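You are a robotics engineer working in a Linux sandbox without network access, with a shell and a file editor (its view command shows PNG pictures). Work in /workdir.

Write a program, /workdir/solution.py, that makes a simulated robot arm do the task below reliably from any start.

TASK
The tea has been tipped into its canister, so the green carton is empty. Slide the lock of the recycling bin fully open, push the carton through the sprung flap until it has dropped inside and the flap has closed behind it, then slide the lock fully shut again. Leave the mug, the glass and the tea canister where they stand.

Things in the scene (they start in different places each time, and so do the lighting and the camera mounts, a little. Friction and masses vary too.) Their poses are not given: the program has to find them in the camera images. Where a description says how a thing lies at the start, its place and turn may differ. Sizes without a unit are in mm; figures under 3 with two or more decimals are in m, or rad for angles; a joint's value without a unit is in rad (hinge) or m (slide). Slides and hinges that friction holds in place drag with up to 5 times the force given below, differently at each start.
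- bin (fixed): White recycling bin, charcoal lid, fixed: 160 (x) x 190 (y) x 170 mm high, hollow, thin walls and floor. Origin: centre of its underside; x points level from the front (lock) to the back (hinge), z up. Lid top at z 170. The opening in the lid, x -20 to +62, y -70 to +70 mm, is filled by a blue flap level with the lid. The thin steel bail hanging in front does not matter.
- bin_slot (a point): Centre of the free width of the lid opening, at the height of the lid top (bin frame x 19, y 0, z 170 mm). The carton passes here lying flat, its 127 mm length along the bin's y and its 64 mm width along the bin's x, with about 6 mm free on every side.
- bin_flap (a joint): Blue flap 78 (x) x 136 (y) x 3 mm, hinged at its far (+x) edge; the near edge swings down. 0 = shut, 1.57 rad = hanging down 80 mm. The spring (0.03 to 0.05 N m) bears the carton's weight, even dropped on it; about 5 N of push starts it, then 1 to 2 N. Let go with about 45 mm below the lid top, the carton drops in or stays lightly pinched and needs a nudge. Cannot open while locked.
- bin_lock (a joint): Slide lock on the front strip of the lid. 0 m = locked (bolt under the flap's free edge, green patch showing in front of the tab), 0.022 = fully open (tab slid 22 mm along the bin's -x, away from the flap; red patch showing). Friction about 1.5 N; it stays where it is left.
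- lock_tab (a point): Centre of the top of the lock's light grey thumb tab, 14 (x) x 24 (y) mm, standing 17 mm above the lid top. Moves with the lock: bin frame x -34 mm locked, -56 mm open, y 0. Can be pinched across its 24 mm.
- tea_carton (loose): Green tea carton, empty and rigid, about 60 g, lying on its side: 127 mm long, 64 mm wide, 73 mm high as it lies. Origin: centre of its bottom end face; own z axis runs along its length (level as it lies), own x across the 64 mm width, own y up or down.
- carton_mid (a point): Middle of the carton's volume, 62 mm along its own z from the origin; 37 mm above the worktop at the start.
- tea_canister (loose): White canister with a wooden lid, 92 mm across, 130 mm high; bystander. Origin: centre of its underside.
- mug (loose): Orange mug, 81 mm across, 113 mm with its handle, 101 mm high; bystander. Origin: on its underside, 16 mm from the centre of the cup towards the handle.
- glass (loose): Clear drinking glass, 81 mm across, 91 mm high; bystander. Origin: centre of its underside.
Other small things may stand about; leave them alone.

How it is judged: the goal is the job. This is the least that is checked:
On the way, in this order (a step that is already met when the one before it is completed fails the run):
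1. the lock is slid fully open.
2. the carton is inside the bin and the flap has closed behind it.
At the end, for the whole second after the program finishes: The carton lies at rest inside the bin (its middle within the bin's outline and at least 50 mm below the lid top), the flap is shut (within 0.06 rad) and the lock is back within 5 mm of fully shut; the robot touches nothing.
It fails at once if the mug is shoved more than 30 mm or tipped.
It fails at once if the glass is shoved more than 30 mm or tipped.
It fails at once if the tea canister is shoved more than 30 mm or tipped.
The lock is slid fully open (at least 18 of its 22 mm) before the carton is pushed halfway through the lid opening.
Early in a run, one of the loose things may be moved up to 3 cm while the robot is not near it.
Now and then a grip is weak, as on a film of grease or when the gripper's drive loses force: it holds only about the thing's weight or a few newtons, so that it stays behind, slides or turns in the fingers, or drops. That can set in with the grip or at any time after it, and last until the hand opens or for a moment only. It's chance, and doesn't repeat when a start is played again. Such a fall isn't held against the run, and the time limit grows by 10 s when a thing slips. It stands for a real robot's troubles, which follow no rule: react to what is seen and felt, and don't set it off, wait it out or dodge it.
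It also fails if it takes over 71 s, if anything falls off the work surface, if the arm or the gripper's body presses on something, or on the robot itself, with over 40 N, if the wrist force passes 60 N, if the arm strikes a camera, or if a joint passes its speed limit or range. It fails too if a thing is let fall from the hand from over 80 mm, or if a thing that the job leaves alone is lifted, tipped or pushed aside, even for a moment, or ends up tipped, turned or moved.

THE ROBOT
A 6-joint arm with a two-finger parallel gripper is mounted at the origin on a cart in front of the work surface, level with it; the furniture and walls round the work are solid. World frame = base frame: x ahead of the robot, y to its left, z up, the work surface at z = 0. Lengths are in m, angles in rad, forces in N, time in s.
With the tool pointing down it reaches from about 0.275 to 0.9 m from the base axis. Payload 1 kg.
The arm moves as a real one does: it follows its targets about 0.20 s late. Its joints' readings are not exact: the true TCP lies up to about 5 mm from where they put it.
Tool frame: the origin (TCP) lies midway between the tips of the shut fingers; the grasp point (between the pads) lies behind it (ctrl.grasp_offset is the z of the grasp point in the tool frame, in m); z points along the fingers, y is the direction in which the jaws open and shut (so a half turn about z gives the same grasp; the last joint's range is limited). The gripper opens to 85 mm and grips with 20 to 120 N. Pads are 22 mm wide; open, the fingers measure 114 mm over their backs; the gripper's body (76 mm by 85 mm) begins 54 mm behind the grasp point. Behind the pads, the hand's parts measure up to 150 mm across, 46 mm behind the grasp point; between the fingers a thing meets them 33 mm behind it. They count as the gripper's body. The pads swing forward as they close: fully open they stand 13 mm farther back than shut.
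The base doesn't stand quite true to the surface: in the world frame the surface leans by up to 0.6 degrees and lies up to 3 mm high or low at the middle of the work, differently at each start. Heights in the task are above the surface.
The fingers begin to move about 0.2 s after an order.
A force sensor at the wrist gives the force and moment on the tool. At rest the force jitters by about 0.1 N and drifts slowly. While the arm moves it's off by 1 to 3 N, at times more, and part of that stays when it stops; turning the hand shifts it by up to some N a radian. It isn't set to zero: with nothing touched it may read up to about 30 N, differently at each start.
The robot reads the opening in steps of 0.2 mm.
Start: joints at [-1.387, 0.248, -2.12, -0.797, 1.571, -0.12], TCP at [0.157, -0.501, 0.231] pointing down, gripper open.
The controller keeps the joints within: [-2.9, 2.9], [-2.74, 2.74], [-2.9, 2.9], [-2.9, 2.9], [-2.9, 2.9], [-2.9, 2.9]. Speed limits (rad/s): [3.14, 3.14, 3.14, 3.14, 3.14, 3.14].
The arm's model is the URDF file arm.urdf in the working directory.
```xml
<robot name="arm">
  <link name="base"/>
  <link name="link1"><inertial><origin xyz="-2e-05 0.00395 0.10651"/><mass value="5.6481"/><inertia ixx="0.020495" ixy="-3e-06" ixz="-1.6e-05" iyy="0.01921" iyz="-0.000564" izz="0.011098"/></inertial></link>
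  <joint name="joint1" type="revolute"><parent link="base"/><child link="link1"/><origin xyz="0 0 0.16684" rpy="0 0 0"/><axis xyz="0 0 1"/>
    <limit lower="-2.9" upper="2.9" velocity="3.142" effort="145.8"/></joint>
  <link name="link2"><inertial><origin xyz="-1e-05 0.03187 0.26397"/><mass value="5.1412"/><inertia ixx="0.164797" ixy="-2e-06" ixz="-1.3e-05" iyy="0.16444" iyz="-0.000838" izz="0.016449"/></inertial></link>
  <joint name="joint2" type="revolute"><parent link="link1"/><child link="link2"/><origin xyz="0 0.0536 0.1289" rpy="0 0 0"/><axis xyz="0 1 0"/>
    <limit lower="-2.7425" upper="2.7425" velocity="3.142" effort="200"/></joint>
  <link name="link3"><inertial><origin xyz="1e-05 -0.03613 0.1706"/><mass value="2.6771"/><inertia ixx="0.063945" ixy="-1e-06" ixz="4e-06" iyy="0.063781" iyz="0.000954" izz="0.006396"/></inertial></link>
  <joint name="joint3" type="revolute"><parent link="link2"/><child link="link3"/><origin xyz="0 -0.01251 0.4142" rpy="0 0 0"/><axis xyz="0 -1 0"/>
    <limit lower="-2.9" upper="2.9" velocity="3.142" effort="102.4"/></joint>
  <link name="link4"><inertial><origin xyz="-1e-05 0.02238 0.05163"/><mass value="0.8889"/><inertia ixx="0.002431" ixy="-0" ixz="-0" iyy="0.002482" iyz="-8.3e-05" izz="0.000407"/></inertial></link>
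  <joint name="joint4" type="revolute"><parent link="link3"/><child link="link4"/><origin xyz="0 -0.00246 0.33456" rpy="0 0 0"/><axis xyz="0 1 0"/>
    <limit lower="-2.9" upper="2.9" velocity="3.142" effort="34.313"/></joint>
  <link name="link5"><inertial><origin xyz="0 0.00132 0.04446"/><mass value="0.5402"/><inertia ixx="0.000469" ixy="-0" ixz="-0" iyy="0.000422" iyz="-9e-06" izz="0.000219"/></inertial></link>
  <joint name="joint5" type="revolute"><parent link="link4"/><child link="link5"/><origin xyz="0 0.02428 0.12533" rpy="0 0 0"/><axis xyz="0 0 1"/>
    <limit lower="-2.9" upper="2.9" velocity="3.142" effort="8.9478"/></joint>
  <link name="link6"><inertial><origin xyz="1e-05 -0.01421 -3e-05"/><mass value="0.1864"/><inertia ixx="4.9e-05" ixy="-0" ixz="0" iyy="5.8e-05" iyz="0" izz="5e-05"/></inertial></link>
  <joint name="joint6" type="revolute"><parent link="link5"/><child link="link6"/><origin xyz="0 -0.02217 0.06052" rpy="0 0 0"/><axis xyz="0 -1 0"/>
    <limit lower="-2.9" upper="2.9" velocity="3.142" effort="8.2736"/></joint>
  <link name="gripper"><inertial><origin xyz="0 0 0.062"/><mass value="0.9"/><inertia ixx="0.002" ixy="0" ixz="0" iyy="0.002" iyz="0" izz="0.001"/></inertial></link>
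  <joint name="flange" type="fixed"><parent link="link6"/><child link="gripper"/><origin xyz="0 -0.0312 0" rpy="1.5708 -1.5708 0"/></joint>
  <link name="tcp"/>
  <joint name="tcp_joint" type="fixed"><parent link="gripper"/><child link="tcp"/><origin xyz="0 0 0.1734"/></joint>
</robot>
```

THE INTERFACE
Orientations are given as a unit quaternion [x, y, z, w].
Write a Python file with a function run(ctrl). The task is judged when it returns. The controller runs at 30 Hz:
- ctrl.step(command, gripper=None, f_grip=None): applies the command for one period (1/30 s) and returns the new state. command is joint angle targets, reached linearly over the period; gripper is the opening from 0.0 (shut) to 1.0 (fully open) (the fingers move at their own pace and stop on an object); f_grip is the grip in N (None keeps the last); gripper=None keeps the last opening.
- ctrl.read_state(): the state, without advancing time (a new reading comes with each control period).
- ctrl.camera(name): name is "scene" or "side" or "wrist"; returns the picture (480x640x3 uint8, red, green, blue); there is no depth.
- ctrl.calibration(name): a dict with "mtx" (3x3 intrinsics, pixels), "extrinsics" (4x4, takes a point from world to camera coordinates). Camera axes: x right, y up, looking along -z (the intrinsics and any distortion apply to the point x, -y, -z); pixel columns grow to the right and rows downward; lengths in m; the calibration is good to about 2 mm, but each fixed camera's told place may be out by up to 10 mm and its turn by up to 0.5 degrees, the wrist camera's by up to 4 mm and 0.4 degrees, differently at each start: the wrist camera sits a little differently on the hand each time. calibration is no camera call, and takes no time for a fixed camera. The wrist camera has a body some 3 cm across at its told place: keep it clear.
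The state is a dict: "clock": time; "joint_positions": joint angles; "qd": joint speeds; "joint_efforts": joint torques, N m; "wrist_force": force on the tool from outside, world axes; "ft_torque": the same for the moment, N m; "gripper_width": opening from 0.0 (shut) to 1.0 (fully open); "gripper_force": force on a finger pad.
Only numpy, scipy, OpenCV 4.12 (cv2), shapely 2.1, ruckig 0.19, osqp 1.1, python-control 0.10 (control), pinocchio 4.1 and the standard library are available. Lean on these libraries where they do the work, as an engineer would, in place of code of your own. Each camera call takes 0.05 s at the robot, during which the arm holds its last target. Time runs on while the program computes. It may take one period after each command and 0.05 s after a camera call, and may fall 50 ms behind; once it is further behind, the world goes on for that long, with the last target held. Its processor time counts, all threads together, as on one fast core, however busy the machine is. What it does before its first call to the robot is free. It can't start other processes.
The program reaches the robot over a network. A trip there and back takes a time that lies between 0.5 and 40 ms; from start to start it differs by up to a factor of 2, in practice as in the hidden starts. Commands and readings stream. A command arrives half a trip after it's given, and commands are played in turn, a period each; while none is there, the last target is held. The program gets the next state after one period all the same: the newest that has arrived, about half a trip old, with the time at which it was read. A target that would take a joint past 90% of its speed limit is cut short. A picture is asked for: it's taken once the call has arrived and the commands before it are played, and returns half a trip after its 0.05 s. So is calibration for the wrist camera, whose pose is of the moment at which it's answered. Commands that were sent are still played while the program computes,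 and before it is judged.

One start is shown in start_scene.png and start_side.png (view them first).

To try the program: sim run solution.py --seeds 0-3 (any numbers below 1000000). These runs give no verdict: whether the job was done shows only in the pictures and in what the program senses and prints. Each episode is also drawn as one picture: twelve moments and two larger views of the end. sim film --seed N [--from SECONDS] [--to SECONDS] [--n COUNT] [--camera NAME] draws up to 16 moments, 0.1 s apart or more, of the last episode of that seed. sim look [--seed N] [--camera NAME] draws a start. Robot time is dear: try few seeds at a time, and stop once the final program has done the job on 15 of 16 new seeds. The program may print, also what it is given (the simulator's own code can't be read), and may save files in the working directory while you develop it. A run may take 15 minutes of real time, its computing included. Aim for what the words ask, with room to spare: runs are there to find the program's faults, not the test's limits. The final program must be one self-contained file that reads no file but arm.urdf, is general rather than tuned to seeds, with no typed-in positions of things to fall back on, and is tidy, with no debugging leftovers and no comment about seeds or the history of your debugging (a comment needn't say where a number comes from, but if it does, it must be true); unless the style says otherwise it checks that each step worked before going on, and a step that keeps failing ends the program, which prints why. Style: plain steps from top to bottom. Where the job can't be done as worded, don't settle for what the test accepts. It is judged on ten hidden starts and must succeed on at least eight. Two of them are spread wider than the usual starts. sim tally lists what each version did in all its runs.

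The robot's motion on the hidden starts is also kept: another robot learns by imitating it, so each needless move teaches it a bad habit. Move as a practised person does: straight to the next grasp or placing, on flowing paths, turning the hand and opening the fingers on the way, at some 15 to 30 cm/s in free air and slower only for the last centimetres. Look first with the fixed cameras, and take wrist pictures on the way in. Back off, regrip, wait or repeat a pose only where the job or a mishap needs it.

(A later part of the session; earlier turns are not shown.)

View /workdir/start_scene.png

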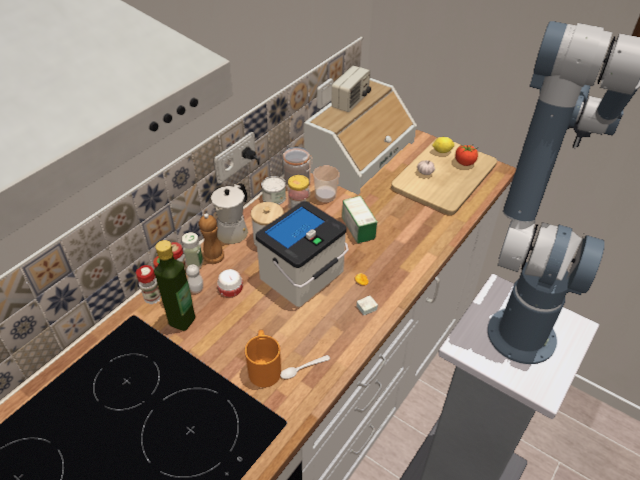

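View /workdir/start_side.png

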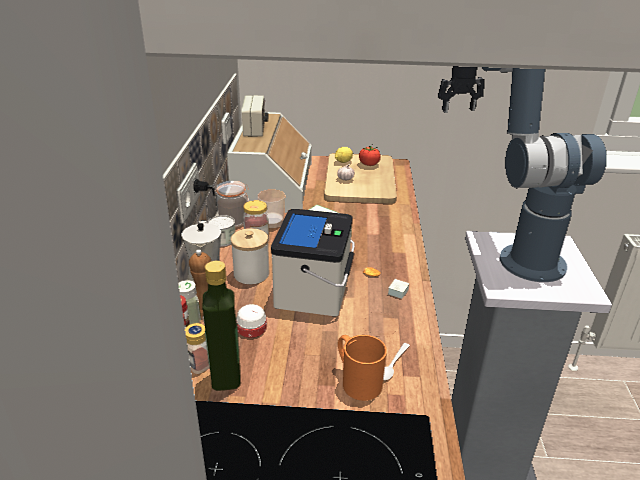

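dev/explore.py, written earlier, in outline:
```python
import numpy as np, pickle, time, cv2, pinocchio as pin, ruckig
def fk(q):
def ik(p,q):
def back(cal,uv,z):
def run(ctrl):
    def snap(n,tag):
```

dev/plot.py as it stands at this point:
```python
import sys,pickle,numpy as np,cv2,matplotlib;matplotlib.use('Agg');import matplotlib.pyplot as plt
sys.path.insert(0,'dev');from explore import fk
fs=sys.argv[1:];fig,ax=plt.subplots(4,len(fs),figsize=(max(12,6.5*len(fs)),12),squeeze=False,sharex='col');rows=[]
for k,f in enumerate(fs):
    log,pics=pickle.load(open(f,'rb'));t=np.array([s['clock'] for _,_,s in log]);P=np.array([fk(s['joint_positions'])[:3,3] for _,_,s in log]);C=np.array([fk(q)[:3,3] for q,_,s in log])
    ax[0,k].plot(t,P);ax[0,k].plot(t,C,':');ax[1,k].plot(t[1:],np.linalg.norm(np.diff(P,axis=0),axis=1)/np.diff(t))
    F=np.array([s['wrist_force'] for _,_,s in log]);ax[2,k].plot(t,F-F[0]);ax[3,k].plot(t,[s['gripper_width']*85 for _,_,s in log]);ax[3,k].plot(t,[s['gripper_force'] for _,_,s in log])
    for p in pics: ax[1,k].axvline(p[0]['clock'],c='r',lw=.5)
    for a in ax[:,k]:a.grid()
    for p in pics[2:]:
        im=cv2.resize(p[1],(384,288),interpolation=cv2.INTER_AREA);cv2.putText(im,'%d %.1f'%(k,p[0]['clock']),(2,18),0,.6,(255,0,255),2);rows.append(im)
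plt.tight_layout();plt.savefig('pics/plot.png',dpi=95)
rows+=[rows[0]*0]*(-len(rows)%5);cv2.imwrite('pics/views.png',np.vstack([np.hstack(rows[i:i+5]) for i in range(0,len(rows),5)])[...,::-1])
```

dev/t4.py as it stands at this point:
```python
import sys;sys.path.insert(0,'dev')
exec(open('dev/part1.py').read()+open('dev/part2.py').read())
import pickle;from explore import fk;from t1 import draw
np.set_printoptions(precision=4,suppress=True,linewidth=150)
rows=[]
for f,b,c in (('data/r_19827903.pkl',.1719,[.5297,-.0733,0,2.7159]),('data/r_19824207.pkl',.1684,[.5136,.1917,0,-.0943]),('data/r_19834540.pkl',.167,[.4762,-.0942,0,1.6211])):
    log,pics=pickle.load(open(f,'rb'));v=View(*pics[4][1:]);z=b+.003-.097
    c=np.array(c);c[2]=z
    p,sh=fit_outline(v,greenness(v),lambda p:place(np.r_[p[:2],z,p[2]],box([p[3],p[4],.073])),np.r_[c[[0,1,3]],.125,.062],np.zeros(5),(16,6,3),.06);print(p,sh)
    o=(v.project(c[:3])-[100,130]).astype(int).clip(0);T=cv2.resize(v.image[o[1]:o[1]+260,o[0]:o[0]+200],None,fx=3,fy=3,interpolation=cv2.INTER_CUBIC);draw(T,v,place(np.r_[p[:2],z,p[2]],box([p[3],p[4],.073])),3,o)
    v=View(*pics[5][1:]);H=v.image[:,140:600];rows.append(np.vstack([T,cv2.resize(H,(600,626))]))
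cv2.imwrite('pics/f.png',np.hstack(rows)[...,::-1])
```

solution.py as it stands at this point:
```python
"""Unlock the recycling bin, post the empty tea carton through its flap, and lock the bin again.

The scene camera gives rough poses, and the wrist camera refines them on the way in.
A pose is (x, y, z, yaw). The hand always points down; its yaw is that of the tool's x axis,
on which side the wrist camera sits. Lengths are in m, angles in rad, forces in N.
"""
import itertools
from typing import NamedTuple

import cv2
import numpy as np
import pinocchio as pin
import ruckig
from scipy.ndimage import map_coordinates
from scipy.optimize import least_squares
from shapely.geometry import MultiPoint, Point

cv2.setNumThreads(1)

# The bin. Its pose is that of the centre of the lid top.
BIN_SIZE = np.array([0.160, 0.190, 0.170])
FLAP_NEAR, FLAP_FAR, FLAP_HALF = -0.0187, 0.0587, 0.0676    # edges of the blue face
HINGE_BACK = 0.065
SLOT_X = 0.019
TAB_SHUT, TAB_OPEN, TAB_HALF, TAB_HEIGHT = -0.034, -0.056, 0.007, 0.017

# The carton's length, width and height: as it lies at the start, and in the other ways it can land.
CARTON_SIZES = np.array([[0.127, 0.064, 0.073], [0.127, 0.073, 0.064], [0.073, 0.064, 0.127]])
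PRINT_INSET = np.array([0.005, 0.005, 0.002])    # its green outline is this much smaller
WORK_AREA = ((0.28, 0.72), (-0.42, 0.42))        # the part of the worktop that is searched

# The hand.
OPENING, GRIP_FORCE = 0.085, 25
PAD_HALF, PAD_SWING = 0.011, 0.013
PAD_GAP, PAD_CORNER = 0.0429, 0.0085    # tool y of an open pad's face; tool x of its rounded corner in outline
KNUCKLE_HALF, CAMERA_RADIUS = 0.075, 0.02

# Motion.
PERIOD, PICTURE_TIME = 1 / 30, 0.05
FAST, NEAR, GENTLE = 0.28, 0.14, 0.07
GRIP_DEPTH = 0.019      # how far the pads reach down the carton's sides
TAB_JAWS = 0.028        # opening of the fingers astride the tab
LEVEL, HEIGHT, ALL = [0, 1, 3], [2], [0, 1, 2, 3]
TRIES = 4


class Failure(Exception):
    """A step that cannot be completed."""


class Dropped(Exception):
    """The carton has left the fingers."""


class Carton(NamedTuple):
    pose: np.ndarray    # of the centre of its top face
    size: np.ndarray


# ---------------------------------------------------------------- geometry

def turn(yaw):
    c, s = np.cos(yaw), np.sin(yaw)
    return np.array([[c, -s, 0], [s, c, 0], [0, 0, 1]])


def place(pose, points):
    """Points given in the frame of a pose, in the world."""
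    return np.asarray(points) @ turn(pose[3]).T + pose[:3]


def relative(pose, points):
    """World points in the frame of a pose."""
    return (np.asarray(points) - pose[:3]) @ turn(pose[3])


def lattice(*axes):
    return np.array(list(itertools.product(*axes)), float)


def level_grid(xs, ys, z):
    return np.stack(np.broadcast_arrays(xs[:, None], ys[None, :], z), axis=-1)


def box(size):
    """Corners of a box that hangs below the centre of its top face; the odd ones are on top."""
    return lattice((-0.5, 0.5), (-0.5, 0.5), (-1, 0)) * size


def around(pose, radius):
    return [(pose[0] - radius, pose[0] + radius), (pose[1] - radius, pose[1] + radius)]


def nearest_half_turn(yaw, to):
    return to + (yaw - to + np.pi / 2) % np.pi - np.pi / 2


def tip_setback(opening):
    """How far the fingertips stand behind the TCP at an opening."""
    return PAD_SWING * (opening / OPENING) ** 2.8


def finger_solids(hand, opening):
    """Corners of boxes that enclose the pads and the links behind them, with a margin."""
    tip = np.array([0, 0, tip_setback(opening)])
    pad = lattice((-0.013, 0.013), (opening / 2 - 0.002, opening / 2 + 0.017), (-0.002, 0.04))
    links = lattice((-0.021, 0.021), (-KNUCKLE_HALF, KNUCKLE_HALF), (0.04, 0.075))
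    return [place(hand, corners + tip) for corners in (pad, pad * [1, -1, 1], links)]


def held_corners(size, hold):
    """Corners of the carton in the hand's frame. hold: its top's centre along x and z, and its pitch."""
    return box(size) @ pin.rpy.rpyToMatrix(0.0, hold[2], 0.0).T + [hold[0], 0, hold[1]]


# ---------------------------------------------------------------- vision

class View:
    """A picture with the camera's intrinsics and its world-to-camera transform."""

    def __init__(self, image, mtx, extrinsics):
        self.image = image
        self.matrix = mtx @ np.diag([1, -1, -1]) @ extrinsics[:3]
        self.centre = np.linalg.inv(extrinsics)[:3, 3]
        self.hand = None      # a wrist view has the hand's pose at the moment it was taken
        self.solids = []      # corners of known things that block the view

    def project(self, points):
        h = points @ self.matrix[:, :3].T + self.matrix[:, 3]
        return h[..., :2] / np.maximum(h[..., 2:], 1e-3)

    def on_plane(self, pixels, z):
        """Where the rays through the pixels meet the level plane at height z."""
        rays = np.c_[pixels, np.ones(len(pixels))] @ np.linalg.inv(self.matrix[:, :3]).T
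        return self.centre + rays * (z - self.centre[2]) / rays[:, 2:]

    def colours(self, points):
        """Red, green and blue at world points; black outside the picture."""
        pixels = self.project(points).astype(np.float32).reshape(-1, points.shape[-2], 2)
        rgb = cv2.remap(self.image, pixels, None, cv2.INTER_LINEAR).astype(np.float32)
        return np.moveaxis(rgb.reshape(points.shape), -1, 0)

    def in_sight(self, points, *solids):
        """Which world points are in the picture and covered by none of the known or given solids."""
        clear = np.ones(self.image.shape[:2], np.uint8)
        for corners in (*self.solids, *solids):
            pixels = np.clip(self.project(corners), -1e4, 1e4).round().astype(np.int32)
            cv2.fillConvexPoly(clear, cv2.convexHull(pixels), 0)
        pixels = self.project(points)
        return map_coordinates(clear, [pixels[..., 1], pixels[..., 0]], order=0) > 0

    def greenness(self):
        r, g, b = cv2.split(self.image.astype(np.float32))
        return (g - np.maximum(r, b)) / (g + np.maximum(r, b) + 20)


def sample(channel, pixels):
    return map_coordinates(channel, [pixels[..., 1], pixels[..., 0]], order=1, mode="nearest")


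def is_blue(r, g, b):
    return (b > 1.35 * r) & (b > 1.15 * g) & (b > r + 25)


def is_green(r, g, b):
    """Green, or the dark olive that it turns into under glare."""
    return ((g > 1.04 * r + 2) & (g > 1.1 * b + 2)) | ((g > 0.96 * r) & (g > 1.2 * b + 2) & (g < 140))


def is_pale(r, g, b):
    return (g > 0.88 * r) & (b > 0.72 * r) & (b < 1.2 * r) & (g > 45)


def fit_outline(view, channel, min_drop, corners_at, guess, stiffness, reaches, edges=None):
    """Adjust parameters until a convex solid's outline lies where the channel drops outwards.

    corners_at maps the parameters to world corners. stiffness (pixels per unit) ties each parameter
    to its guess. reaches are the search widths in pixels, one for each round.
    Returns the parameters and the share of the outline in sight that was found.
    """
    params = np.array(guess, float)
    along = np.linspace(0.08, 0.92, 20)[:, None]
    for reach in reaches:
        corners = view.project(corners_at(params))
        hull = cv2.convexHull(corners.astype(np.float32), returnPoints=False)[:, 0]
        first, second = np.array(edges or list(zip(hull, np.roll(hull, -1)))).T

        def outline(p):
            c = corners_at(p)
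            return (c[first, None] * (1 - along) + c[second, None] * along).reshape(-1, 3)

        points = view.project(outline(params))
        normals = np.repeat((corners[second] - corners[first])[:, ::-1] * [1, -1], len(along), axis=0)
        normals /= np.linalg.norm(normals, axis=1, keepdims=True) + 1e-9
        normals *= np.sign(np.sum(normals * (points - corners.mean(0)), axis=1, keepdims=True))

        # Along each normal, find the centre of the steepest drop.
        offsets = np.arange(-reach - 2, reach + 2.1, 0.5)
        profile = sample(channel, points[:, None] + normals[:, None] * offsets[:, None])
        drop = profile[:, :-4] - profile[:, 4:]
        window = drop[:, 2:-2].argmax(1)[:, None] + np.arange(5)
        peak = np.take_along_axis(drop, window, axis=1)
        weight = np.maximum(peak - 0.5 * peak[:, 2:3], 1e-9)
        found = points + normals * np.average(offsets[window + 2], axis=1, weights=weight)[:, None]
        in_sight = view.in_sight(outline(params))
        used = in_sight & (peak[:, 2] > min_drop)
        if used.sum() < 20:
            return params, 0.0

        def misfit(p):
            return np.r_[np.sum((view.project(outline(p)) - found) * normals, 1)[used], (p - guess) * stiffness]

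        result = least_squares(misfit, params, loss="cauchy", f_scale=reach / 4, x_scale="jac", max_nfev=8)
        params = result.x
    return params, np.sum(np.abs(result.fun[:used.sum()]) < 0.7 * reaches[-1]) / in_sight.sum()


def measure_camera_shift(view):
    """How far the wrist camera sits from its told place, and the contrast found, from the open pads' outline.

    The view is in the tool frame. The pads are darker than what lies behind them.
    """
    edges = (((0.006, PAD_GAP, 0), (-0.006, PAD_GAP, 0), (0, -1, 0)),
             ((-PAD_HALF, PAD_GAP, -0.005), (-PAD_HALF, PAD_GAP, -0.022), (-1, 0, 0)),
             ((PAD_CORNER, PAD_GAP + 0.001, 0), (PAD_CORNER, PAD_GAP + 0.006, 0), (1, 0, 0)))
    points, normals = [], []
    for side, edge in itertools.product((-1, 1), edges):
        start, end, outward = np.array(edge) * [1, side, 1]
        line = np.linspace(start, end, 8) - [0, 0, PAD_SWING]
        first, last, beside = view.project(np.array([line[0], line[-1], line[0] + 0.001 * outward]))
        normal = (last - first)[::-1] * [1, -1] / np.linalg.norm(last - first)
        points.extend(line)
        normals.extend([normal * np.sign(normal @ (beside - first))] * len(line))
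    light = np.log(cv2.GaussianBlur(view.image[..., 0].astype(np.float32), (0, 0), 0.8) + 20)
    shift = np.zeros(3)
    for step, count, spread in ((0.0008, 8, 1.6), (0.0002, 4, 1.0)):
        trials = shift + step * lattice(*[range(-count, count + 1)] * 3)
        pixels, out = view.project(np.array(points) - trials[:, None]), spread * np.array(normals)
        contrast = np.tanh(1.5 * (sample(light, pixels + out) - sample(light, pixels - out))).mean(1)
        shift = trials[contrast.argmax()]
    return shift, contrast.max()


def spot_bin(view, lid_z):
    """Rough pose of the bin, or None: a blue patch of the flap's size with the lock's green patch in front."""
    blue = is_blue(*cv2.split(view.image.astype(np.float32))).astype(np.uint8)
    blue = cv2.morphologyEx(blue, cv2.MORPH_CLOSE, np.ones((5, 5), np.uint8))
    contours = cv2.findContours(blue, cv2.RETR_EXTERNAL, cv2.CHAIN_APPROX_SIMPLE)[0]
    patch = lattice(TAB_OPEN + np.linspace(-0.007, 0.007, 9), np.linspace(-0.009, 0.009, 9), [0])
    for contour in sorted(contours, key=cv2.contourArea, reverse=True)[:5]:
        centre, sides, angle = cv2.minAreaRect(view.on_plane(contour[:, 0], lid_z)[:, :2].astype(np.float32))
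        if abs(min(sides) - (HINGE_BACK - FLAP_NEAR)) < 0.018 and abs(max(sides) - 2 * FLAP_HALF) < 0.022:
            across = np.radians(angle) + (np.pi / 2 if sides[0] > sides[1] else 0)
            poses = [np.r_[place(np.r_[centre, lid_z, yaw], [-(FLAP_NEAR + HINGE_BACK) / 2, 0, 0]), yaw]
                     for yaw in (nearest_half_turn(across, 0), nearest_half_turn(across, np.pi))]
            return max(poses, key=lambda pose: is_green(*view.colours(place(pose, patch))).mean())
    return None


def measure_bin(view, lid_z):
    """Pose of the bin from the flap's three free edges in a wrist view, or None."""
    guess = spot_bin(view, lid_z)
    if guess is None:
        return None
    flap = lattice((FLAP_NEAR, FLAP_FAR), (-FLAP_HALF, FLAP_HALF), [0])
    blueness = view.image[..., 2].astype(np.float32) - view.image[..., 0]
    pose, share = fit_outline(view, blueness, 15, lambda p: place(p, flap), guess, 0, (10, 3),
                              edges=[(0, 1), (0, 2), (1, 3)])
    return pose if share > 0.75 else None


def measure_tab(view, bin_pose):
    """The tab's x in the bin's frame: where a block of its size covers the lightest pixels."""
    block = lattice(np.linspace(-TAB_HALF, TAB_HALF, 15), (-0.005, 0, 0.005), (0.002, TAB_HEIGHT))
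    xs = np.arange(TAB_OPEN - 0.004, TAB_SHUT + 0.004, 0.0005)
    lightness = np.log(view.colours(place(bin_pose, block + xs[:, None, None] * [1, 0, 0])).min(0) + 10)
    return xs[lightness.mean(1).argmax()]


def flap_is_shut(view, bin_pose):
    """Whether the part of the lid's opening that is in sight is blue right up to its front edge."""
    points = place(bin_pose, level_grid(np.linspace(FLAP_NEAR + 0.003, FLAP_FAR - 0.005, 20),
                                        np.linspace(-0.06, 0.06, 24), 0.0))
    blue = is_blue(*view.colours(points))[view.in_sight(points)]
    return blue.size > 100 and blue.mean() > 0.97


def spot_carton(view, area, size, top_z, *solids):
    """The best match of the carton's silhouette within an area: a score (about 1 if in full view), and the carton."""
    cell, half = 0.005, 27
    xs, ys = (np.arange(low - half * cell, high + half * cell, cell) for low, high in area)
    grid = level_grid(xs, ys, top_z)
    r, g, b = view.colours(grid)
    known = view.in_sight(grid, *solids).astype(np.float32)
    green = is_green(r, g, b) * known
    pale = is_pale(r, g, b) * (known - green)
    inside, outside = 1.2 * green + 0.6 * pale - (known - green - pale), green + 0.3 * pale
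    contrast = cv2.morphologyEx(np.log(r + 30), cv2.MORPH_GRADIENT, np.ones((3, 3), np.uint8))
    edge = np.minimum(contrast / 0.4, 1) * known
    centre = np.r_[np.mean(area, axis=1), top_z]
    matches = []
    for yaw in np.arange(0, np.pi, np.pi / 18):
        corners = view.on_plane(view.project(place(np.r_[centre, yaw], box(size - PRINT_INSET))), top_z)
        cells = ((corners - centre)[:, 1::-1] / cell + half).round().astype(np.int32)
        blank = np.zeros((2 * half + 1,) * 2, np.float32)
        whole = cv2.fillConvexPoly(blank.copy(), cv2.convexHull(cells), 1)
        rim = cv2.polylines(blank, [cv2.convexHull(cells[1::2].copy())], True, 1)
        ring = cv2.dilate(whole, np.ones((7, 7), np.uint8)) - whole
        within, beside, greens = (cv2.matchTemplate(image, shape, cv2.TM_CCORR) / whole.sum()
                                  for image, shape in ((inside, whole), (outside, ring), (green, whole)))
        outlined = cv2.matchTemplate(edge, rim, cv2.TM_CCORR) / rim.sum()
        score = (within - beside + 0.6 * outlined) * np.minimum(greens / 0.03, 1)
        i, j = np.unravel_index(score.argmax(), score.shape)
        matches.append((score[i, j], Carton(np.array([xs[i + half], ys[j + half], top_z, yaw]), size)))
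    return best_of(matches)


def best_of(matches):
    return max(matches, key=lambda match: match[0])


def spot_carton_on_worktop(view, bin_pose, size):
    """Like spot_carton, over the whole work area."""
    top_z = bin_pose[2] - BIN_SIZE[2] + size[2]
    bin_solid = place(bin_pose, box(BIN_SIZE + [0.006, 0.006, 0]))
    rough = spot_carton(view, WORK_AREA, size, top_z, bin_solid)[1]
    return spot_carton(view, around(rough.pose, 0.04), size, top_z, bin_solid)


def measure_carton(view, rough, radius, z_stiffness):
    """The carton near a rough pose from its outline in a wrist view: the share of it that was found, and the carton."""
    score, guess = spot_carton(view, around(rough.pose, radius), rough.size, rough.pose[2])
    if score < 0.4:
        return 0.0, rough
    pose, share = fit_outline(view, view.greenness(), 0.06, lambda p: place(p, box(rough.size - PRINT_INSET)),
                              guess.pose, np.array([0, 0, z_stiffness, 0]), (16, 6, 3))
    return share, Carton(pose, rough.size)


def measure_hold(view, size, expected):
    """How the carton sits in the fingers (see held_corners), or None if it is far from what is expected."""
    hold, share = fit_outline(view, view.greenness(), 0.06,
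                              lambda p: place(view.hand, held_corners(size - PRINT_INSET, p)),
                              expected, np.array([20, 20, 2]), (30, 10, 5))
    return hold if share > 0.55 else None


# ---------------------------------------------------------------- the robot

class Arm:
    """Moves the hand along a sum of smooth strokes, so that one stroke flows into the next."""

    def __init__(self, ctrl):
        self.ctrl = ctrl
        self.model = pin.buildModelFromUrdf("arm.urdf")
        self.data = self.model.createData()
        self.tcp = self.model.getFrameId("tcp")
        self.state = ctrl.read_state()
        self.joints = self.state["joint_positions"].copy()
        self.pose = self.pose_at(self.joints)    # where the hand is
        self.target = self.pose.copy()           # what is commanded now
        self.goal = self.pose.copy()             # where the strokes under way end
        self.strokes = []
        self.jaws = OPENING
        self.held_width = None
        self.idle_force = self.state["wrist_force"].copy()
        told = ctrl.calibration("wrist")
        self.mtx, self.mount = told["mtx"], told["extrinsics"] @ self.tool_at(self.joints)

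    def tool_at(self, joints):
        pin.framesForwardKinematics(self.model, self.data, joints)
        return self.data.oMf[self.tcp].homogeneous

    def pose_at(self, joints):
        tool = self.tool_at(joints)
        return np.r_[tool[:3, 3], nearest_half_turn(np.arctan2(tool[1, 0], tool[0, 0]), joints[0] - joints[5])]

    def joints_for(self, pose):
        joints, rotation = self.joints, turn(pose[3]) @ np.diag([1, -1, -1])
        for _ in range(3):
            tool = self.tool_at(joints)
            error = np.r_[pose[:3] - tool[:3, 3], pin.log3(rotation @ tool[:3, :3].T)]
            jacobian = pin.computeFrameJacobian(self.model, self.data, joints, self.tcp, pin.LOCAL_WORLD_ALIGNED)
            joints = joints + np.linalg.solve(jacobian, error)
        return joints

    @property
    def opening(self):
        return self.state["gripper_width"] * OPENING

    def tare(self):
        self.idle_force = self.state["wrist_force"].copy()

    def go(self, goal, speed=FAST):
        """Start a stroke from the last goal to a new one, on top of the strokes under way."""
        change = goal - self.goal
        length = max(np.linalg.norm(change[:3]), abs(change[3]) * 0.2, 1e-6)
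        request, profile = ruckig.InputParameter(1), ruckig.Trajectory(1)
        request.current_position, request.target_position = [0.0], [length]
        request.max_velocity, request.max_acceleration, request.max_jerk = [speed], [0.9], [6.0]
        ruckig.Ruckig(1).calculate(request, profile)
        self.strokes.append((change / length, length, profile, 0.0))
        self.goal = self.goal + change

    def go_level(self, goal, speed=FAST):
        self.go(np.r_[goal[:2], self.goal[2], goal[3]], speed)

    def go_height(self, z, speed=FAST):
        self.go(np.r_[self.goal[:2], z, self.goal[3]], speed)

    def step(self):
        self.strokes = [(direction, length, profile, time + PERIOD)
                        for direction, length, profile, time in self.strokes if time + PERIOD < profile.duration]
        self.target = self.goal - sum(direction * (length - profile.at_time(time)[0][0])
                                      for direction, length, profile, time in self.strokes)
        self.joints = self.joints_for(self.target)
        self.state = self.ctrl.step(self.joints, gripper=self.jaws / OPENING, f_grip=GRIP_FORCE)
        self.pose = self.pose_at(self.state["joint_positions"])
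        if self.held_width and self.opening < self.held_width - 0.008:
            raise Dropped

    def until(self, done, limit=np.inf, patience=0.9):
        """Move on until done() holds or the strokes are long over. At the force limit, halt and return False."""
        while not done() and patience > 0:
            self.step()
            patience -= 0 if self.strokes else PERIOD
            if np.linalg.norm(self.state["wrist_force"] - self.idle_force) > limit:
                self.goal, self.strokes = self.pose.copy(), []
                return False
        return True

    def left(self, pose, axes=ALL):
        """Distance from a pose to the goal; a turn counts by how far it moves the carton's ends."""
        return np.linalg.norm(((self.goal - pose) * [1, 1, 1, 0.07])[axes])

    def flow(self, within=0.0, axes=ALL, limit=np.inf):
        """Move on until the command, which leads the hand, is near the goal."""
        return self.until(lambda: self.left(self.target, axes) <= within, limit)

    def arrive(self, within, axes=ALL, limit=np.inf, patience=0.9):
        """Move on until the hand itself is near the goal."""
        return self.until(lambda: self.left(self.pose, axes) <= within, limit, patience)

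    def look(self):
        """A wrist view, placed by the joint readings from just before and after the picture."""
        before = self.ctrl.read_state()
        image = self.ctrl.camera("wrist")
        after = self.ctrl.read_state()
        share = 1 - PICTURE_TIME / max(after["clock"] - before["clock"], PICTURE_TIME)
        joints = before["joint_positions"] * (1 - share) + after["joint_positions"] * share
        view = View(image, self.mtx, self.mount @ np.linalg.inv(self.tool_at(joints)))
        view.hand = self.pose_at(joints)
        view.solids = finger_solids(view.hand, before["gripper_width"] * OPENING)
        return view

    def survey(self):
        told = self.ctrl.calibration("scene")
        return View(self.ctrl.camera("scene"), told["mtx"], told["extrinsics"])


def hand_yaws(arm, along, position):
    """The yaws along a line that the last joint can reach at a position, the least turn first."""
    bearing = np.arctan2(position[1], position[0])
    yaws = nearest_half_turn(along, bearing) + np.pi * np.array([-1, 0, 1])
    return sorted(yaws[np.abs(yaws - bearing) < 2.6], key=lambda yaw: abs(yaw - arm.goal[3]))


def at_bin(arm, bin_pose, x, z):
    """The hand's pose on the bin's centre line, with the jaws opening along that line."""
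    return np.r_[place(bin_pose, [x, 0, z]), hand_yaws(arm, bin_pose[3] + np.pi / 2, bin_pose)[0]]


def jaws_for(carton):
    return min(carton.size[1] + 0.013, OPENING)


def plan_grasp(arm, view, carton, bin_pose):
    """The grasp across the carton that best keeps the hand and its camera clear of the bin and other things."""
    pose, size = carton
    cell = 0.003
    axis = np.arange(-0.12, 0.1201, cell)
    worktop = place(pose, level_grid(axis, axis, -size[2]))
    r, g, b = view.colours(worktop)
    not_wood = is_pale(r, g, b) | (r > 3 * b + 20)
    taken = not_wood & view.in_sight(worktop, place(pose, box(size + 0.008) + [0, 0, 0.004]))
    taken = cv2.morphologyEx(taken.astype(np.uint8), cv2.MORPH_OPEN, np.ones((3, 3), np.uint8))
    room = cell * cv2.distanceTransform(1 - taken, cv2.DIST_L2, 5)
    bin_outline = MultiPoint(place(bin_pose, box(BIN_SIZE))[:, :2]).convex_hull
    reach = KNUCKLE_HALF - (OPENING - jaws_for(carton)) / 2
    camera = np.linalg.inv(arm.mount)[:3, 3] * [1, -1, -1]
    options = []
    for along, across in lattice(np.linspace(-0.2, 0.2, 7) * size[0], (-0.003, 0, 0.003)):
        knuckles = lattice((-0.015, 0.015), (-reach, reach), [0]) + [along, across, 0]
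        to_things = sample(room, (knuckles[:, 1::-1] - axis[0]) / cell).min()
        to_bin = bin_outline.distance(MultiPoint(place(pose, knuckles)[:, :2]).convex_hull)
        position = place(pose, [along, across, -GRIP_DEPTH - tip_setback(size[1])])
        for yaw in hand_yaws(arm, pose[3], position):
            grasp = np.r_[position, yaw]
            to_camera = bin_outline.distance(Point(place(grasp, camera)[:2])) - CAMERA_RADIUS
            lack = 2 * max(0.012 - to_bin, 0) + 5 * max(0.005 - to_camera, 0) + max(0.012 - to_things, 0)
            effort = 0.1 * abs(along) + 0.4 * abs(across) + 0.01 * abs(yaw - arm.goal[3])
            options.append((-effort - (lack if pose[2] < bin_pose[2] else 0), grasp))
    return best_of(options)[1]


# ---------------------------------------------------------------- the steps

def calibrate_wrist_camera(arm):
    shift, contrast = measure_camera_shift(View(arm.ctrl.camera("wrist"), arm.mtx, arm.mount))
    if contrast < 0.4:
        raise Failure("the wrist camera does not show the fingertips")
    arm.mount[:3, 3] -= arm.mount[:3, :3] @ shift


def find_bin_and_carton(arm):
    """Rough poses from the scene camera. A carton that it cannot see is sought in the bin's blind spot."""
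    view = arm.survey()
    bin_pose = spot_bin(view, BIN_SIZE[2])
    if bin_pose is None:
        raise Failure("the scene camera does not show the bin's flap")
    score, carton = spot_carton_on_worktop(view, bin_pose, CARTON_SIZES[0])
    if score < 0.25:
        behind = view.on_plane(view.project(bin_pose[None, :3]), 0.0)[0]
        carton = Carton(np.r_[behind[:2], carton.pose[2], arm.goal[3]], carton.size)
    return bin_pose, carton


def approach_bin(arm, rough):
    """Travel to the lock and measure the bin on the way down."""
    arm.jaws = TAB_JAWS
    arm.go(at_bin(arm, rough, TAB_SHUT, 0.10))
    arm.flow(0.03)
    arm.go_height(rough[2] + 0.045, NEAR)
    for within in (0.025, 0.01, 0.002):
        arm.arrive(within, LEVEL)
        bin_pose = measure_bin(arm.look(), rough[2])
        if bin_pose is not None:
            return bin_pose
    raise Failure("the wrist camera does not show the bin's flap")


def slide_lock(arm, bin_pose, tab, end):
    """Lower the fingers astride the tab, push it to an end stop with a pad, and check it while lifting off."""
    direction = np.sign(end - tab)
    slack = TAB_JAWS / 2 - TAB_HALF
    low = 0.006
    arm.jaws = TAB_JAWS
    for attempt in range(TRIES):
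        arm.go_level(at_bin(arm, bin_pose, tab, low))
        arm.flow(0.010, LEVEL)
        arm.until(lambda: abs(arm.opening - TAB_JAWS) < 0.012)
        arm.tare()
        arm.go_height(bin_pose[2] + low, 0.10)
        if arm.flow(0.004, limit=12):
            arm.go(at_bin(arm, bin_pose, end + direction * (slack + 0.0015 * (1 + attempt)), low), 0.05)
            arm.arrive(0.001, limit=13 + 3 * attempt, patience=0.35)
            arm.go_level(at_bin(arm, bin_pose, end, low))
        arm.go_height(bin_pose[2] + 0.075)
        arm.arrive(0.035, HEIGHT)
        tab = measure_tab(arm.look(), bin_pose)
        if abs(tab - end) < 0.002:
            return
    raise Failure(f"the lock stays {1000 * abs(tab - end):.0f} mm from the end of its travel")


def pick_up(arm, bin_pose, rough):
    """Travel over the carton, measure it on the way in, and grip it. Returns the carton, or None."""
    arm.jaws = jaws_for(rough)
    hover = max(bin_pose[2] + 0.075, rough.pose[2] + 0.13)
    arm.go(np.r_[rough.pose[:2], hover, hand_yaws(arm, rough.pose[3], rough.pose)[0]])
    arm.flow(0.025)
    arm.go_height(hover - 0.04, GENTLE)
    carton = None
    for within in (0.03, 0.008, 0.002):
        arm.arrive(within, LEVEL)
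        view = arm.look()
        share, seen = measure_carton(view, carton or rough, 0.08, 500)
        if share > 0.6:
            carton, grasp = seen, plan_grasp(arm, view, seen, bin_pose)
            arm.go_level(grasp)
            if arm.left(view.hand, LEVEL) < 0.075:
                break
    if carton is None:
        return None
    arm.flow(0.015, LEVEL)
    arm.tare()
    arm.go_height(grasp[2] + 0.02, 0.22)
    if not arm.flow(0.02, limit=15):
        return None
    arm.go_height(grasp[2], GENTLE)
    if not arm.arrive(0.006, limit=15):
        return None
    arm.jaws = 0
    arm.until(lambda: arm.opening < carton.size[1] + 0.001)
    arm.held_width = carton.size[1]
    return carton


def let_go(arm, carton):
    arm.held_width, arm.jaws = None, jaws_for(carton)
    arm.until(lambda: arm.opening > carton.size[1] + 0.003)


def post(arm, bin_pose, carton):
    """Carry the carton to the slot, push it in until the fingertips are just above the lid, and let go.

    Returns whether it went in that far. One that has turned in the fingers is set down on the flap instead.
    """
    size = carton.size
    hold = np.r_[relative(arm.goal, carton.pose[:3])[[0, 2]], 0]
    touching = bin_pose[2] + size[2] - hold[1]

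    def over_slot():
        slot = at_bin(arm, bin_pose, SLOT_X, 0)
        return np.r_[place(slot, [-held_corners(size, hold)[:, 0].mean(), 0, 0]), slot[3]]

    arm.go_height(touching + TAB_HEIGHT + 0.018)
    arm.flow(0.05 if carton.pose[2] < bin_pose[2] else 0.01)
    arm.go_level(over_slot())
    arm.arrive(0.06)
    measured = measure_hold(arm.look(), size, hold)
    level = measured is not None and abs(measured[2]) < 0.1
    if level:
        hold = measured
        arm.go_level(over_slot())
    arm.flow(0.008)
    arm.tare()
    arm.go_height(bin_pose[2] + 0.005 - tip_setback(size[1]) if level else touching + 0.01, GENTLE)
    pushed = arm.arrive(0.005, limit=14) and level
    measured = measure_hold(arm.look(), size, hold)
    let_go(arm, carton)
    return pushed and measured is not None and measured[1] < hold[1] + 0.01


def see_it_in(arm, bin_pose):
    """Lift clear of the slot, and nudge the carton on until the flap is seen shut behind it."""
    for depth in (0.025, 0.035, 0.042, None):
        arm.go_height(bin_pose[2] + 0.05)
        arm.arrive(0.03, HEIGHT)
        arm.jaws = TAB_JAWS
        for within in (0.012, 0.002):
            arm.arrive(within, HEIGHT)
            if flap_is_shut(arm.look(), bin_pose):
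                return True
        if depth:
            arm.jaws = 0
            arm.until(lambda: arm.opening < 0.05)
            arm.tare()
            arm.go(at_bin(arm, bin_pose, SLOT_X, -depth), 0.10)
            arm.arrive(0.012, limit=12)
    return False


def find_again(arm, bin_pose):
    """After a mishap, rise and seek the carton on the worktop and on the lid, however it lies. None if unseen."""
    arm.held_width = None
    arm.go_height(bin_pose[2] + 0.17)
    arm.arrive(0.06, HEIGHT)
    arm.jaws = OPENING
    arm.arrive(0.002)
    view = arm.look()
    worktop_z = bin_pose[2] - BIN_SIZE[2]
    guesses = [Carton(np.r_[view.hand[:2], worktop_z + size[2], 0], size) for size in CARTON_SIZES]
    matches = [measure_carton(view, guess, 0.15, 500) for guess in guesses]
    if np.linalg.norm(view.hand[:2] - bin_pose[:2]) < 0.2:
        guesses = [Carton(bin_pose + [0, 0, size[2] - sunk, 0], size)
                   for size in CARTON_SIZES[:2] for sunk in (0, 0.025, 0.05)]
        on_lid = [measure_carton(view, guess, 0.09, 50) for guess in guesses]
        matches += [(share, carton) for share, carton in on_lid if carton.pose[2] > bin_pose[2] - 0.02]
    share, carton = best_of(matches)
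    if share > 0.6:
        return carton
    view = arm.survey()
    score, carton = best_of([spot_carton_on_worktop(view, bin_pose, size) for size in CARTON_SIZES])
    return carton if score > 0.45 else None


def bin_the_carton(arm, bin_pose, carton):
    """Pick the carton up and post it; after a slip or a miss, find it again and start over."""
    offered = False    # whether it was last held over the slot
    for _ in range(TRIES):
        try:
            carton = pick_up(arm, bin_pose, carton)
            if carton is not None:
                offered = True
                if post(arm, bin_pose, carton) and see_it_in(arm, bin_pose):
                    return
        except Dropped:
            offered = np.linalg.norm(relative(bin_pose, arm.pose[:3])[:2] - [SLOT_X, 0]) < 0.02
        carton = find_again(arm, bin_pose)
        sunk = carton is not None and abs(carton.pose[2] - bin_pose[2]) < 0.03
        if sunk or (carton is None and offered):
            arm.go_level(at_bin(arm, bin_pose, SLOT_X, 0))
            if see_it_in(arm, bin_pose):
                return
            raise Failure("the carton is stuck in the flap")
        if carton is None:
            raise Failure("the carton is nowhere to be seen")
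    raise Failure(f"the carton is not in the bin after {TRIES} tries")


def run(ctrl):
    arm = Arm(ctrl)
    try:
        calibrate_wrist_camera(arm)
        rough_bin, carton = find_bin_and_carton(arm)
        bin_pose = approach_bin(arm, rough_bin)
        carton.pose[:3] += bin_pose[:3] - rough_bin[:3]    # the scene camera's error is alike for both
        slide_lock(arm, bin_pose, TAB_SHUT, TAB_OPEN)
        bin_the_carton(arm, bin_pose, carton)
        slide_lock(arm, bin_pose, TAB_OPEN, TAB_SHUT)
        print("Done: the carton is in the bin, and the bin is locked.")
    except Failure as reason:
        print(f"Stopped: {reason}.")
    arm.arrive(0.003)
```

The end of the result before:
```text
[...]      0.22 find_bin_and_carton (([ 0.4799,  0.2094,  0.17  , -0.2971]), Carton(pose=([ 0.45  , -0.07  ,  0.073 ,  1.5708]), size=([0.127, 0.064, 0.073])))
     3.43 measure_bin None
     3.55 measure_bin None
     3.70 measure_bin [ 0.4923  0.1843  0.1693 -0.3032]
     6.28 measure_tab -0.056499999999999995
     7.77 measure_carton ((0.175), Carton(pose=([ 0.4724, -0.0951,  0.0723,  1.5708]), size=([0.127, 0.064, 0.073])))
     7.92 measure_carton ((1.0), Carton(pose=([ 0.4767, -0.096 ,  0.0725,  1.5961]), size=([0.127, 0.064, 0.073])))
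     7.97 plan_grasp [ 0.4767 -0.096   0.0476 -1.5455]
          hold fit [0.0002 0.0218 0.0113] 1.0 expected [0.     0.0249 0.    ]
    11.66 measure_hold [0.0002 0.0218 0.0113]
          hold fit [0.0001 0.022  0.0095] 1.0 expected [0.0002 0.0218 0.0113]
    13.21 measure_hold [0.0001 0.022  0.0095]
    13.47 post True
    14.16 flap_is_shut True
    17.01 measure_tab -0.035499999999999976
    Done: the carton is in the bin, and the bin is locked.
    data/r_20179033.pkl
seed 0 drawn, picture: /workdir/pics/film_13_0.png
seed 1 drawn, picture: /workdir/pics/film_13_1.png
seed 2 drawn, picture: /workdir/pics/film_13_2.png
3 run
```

```bash
cd /workdir; cat > dev/t5.py <<'E'
import sys,pickle;sys.path.insert(0,'dev');sys.path.insert(0,'.')
from solution import *
from explore import fk
np.set_printoptions(precision=4,suppress=True,linewidth=150)
class Fake:
    def read_state(s):return dict(joint_positions=np.array([-1.387,.248,-2.12,-.797,1.571,-.12]),wrist_force=np.zeros(3))
    def calibration(s,n):return dict(mtx=np.eye(3),extrinsics=np.eye(4))
arm=Arm(Fake())
def load(f):
    log,pics=pickle.load(open(f,'rb'));V=[]
    mount=pics[0][3]
    for s,im,K,E in pics:
        v=View(im,K,E);T=np.linalg.inv(E)@mount;y=np.arctan2(T[1,0],T[0,0]);v.hand=np.r_[T[:3,3],y];v.solids=finger_solids(v.hand,s['gripper_width']*.085);v.t=s['clock'];V.append(v)
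    return V
def show(v,*sets):
    im=v.image.copy()
    for P in (*v.solids,*sets):cv2.polylines(im,[cv2.convexHull(v.project(P).astype('i4'))],True,(255,0,255),1)
    return im
if __name__=='__main__':
  I=[show(v) for f in('data/r_20159304.pkl','data/r_20179033.pkl') for v in load(f)[2:5]]
  cv2.imwrite('pics/f.png',np.vstack([np.hstack(I[:3]),np.hstack(I[3:])])[...,::-1])
E
python3 dev/t5.py; python3 dev/plot.py data/r_20179033.pkl
```

View /workdir/pics/f.png

View /workdir/pics/plot.png

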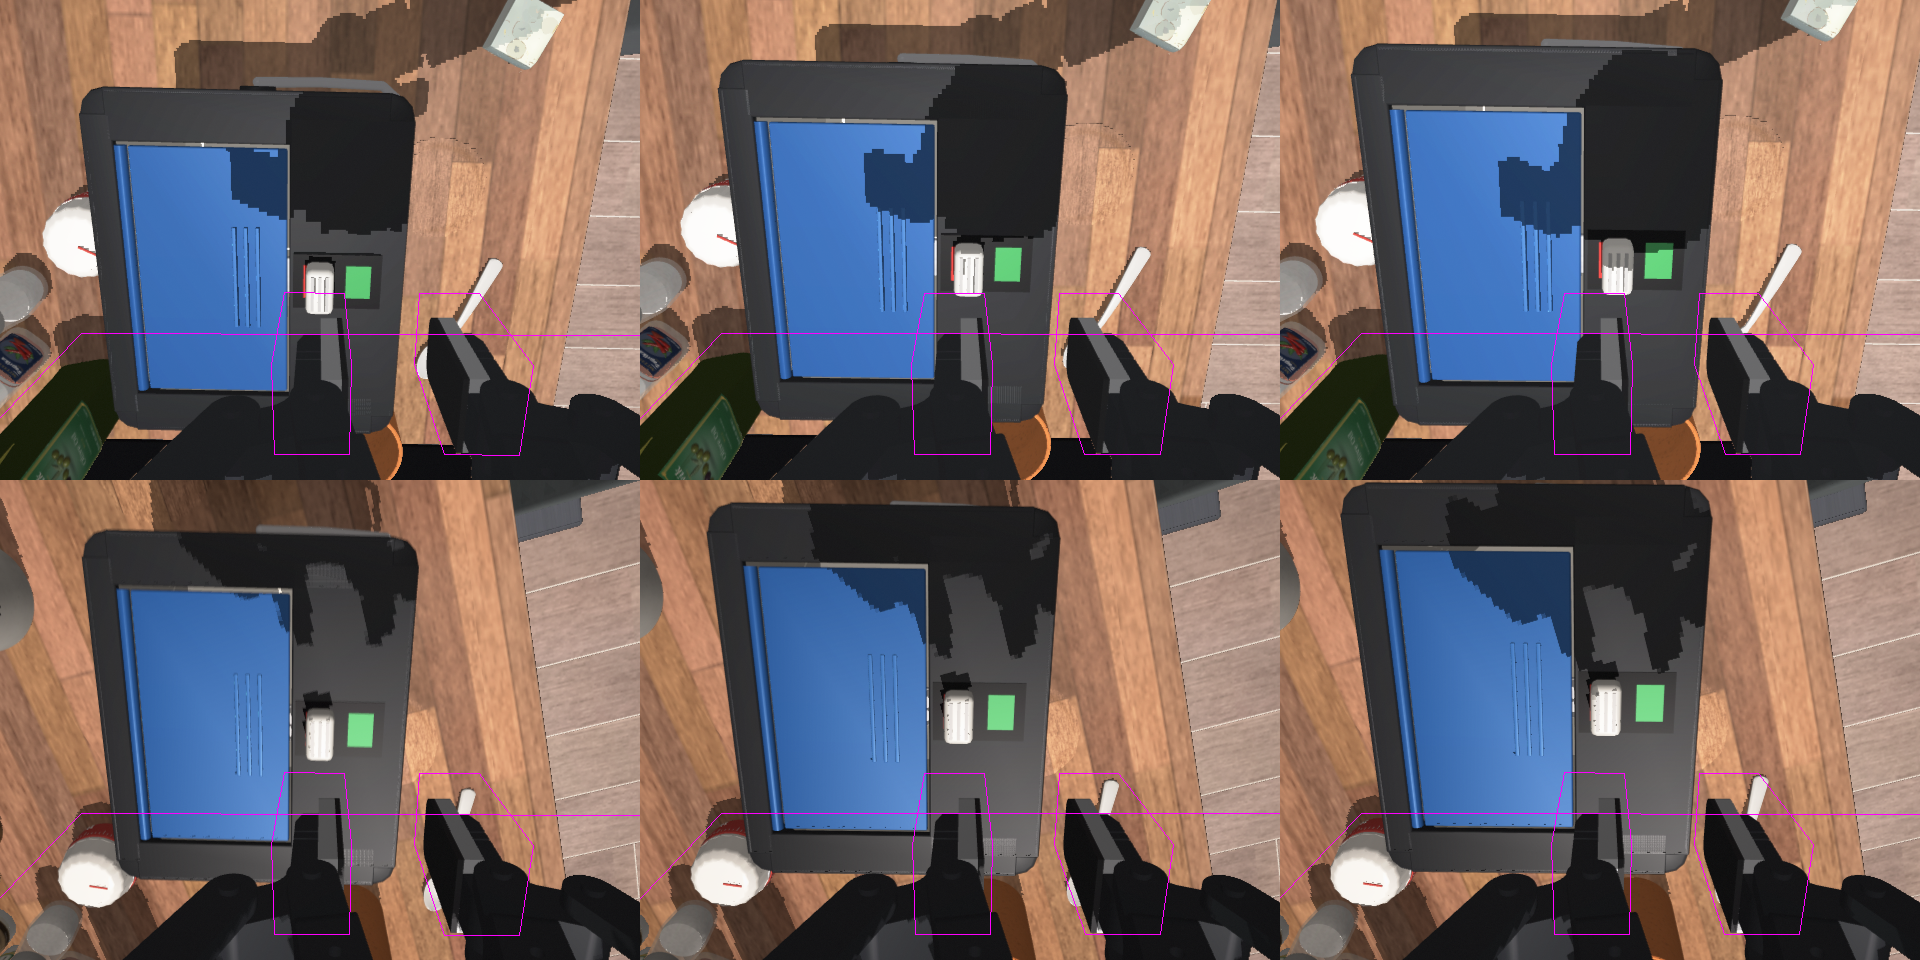

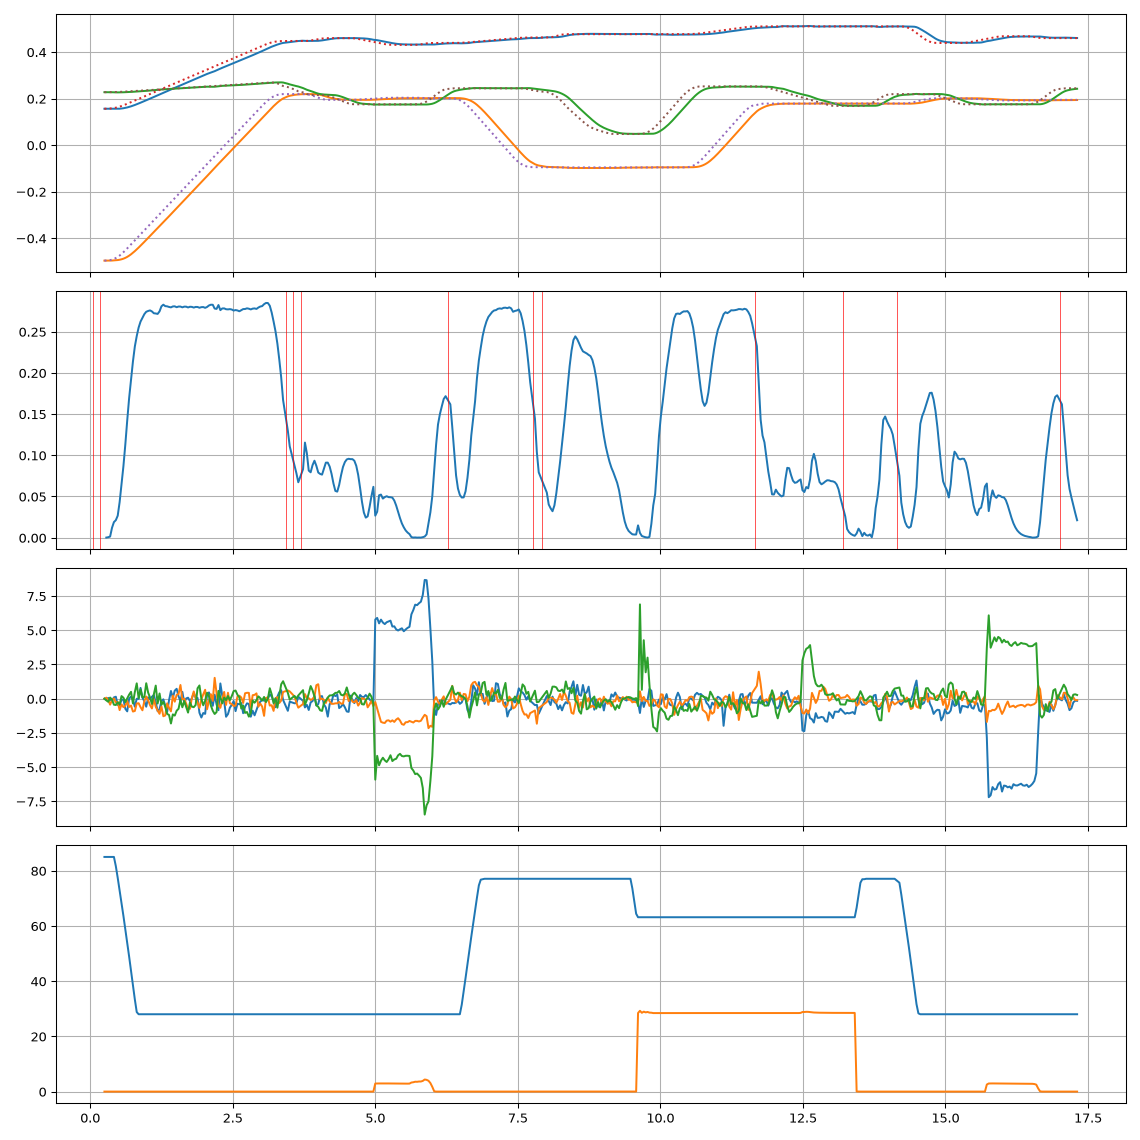

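```bash
cd /workdir; python3 - <<'E'
s=open('solution.py').read()
def rep(a,b):
    global s
    assert s.count(a)==1,a
    s=s.replace(a,b)
rep('''behind them, with a margin."""''','''behind them."""''')
rep("pad = lattice((-0.013, 0.013), (opening / 2 - 0.002, opening / 2 + 0.017), (-0.002, 0.04))","pad = lattice((-PAD_HALF, PAD_HALF), (opening / 2 - 0.001, opening / 2 + 0.015), (0, 0.045))")
rep("links = lattice((-0.021, 0.021), (-KNUCKLE_HALF, KNUCKLE_HALF), (0.04, 0.075))","links = lattice((-0.013, 0.013), (-KNUCKLE_HALF, KNUCKLE_HALF), (0.052, 0.08))")
rep('''        result = least_squares(misfit, params, loss="cauchy", f_scale=reach / 4, x_scale="jac", max_nfev=8)
        params = result.x
''','''        result = least_squares(misfit, params, loss="soft_l1", f_scale=reach / 4, x_scale=0.01, ftol=1e-3, max_nfev=15)
        params = result.x
''')
rep('''    Returns the parameters and the share of the outline in sight that was found.
''','''    Returns the parameters, and for each sample of each edge whether it is in sight and whether it was found.
''') if 0 else None
rep('''    pose, share = fit_outline(view, blueness, 15, lambda p: place(p, flap), guess, 0, (10, 3),
                              edges=[(0, 1), (0, 2), (1, 3)])
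    return pose if share > 0.75 else None
''','''    pose, share = fit_outline(view, blueness, 15, lambda p: place(p, flap), guess, np.array([0, 0, 50, 0]), (10, 3),
                              edges=[(0, 1), (0, 2), (1, 3)])
    ends_in_sight = view.in_sight(place(pose, np.linspace(flap[:2], flap[2:], 10))).mean(0).min() > 0.4
    return pose if share > 0.85 and ends_in_sight and abs(pose[2] - lid_z) < 0.015 else None
''')
rep('''    return share, Carton(pose, rough.size)
''','''    plausible = np.linalg.norm(pose[:3] - guess.pose[:3]) < 0.025
    return (share, Carton(pose, rough.size)) if plausible else (0.0, rough)
''')
rep('''    arm.go(at_bin(arm, rough, TAB_SHUT, 0.10))
    arm.flow(0.03)
    arm.go_height(rough[2] + 0.045, NEAR)
    for within in (0.025, 0.01, 0.002):
        arm.arrive(within, LEVEL)
        bin_pose = measure_bin(arm.look(), rough[2])
        if bin_pose is not None:
            return bin_pose
    raise''','''    arm.go(at_bin(arm, rough, TAB_SHUT, 0.125))
    arm.flow(0.02)
    arm.go_height(rough[2] + 0.05, NEAR)
    arm.arrive(0.02, LEVEL)
    for height in (0.16, 0.20, None):
        bin_pose = measure_bin(arm.look(), rough[2])
        if bin_pose is not None:
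            return bin_pose
        if height:
            arm.go(at_bin(arm, rough, 0, height))
            arm.arrive(0.005)
    raise''')
rep('''slack + 0.0015 * (1 + attempt)), low), 0.05)
            arm.arrive(0.001, limit=13 + 3 * attempt, patience=0.35)''','''slack + 0.004 + 0.001 * attempt), low), 0.05)
            arm.arrive(0.001, limit=14 + 3 * attempt, patience=0.25)''')
open('solution.py','w').write(s)
E
cat > dev/t6.py <<'E'
import sys;sys.path.insert(0,'dev')
from t5 import *
import time
for f in('data/r_20159304.pkl','data/r_20179033.pkl','data/r_19827903.pkl','data/r_19824207.pkl','data/r_19834540.pkl'):
    V=load(f);print(f)
    for v in V[2:]:
        t=time.process_time()
        if v.t<4.2: print(v.t,measure_bin(v,.17),time.process_time()-t)
        elif 6.29<v.t<8: print(v.t,measure_carton(v,Carton(np.r_[v.hand[:2],.073,0],CARTON_SIZES[0]),.08,500),time.process_time()-t)
        elif 10<v.t<11.95: print(v.t,measure_hold(v,CARTON_SIZES[0],np.array([0,.025,0])),time.process_time()-t)
E
OMP_NUM_THREADS=1 python3 dev/t6.py
```

```text
data/r_20159304.pkl
3.7833 [ 0.5531  0.2941  0.1747 -0.0122] 0.02542629399999996
3.9 [ 0.5531  0.2944  0.1744 -0.0134] 0.021208381
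4.0833 [ 0.553   0.2945  0.1742 -0.0129] 0.020434349000000074
data/r_20179033.pkl
3.4333 [ 0.4925  0.1846  0.1696 -0.3055] 0.018677378999999994
3.55 [ 0.4922  0.1844  0.1692 -0.3033] 0.01783395099999996
3.7 [ 0.4923  0.1843  0.1693 -0.3031] 0.01836231799999999
7.7667 (np.float64(1.0), Carton(pose=array([ 0.4765, -0.0969,  0.0742,  1.5961]), size=array([0.127, 0.064, 0.073]))) 0.09254102800000008
7.925 (np.float64(1.0), Carton(pose=array([ 0.4767, -0.096 ,  0.0724,  1.5965]), size=array([0.127, 0.064, 0.073]))) 0.09000470299999996
11.6583 [-0.0041  0.0215  0.0101] 0.026753074000000043
data/r_19827903.pkl
3.6583 None 0.01667602300000004
7.4583 (np.float64(1.0), Carton(pose=array([ 0.5334, -0.0723,  0.0756,  2.7018]), size=array([0.127, 0.064, 0.073]))) 0.09222556299999995
11.875 [0.0009 0.0406 0.0077] 0.025796539000000118
data/r_19824207.pkl
2.6917 [ 0.4727 -0.0114  0.1699  0.3012] 0.014480154999999995
6.2917 (np.float64(1.0), Carton(pose=array([ 0.5152,  0.1895,  0.0748, -0.1009]), size=array([0.127, 0.064, 0.073]))) 0.082150677
10.1167 [-0.001   0.0271  0.0134] 0.018693842000000016
data/r_19834540.pkl
3.3417 [ 0.4929  0.1856  0.1684 -0.3048] 0.016523000999999926
7.2417 (np.float64(1.0), Carton(pose=array([ 0.4763, -0.096 ,  0.0723,  1.5964]), size=array([0.127, 0.064, 0.073]))) 0.08105758100000005
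11.1917 [-0.0021  0.0354  0.0106] 0.019081894000000155
```

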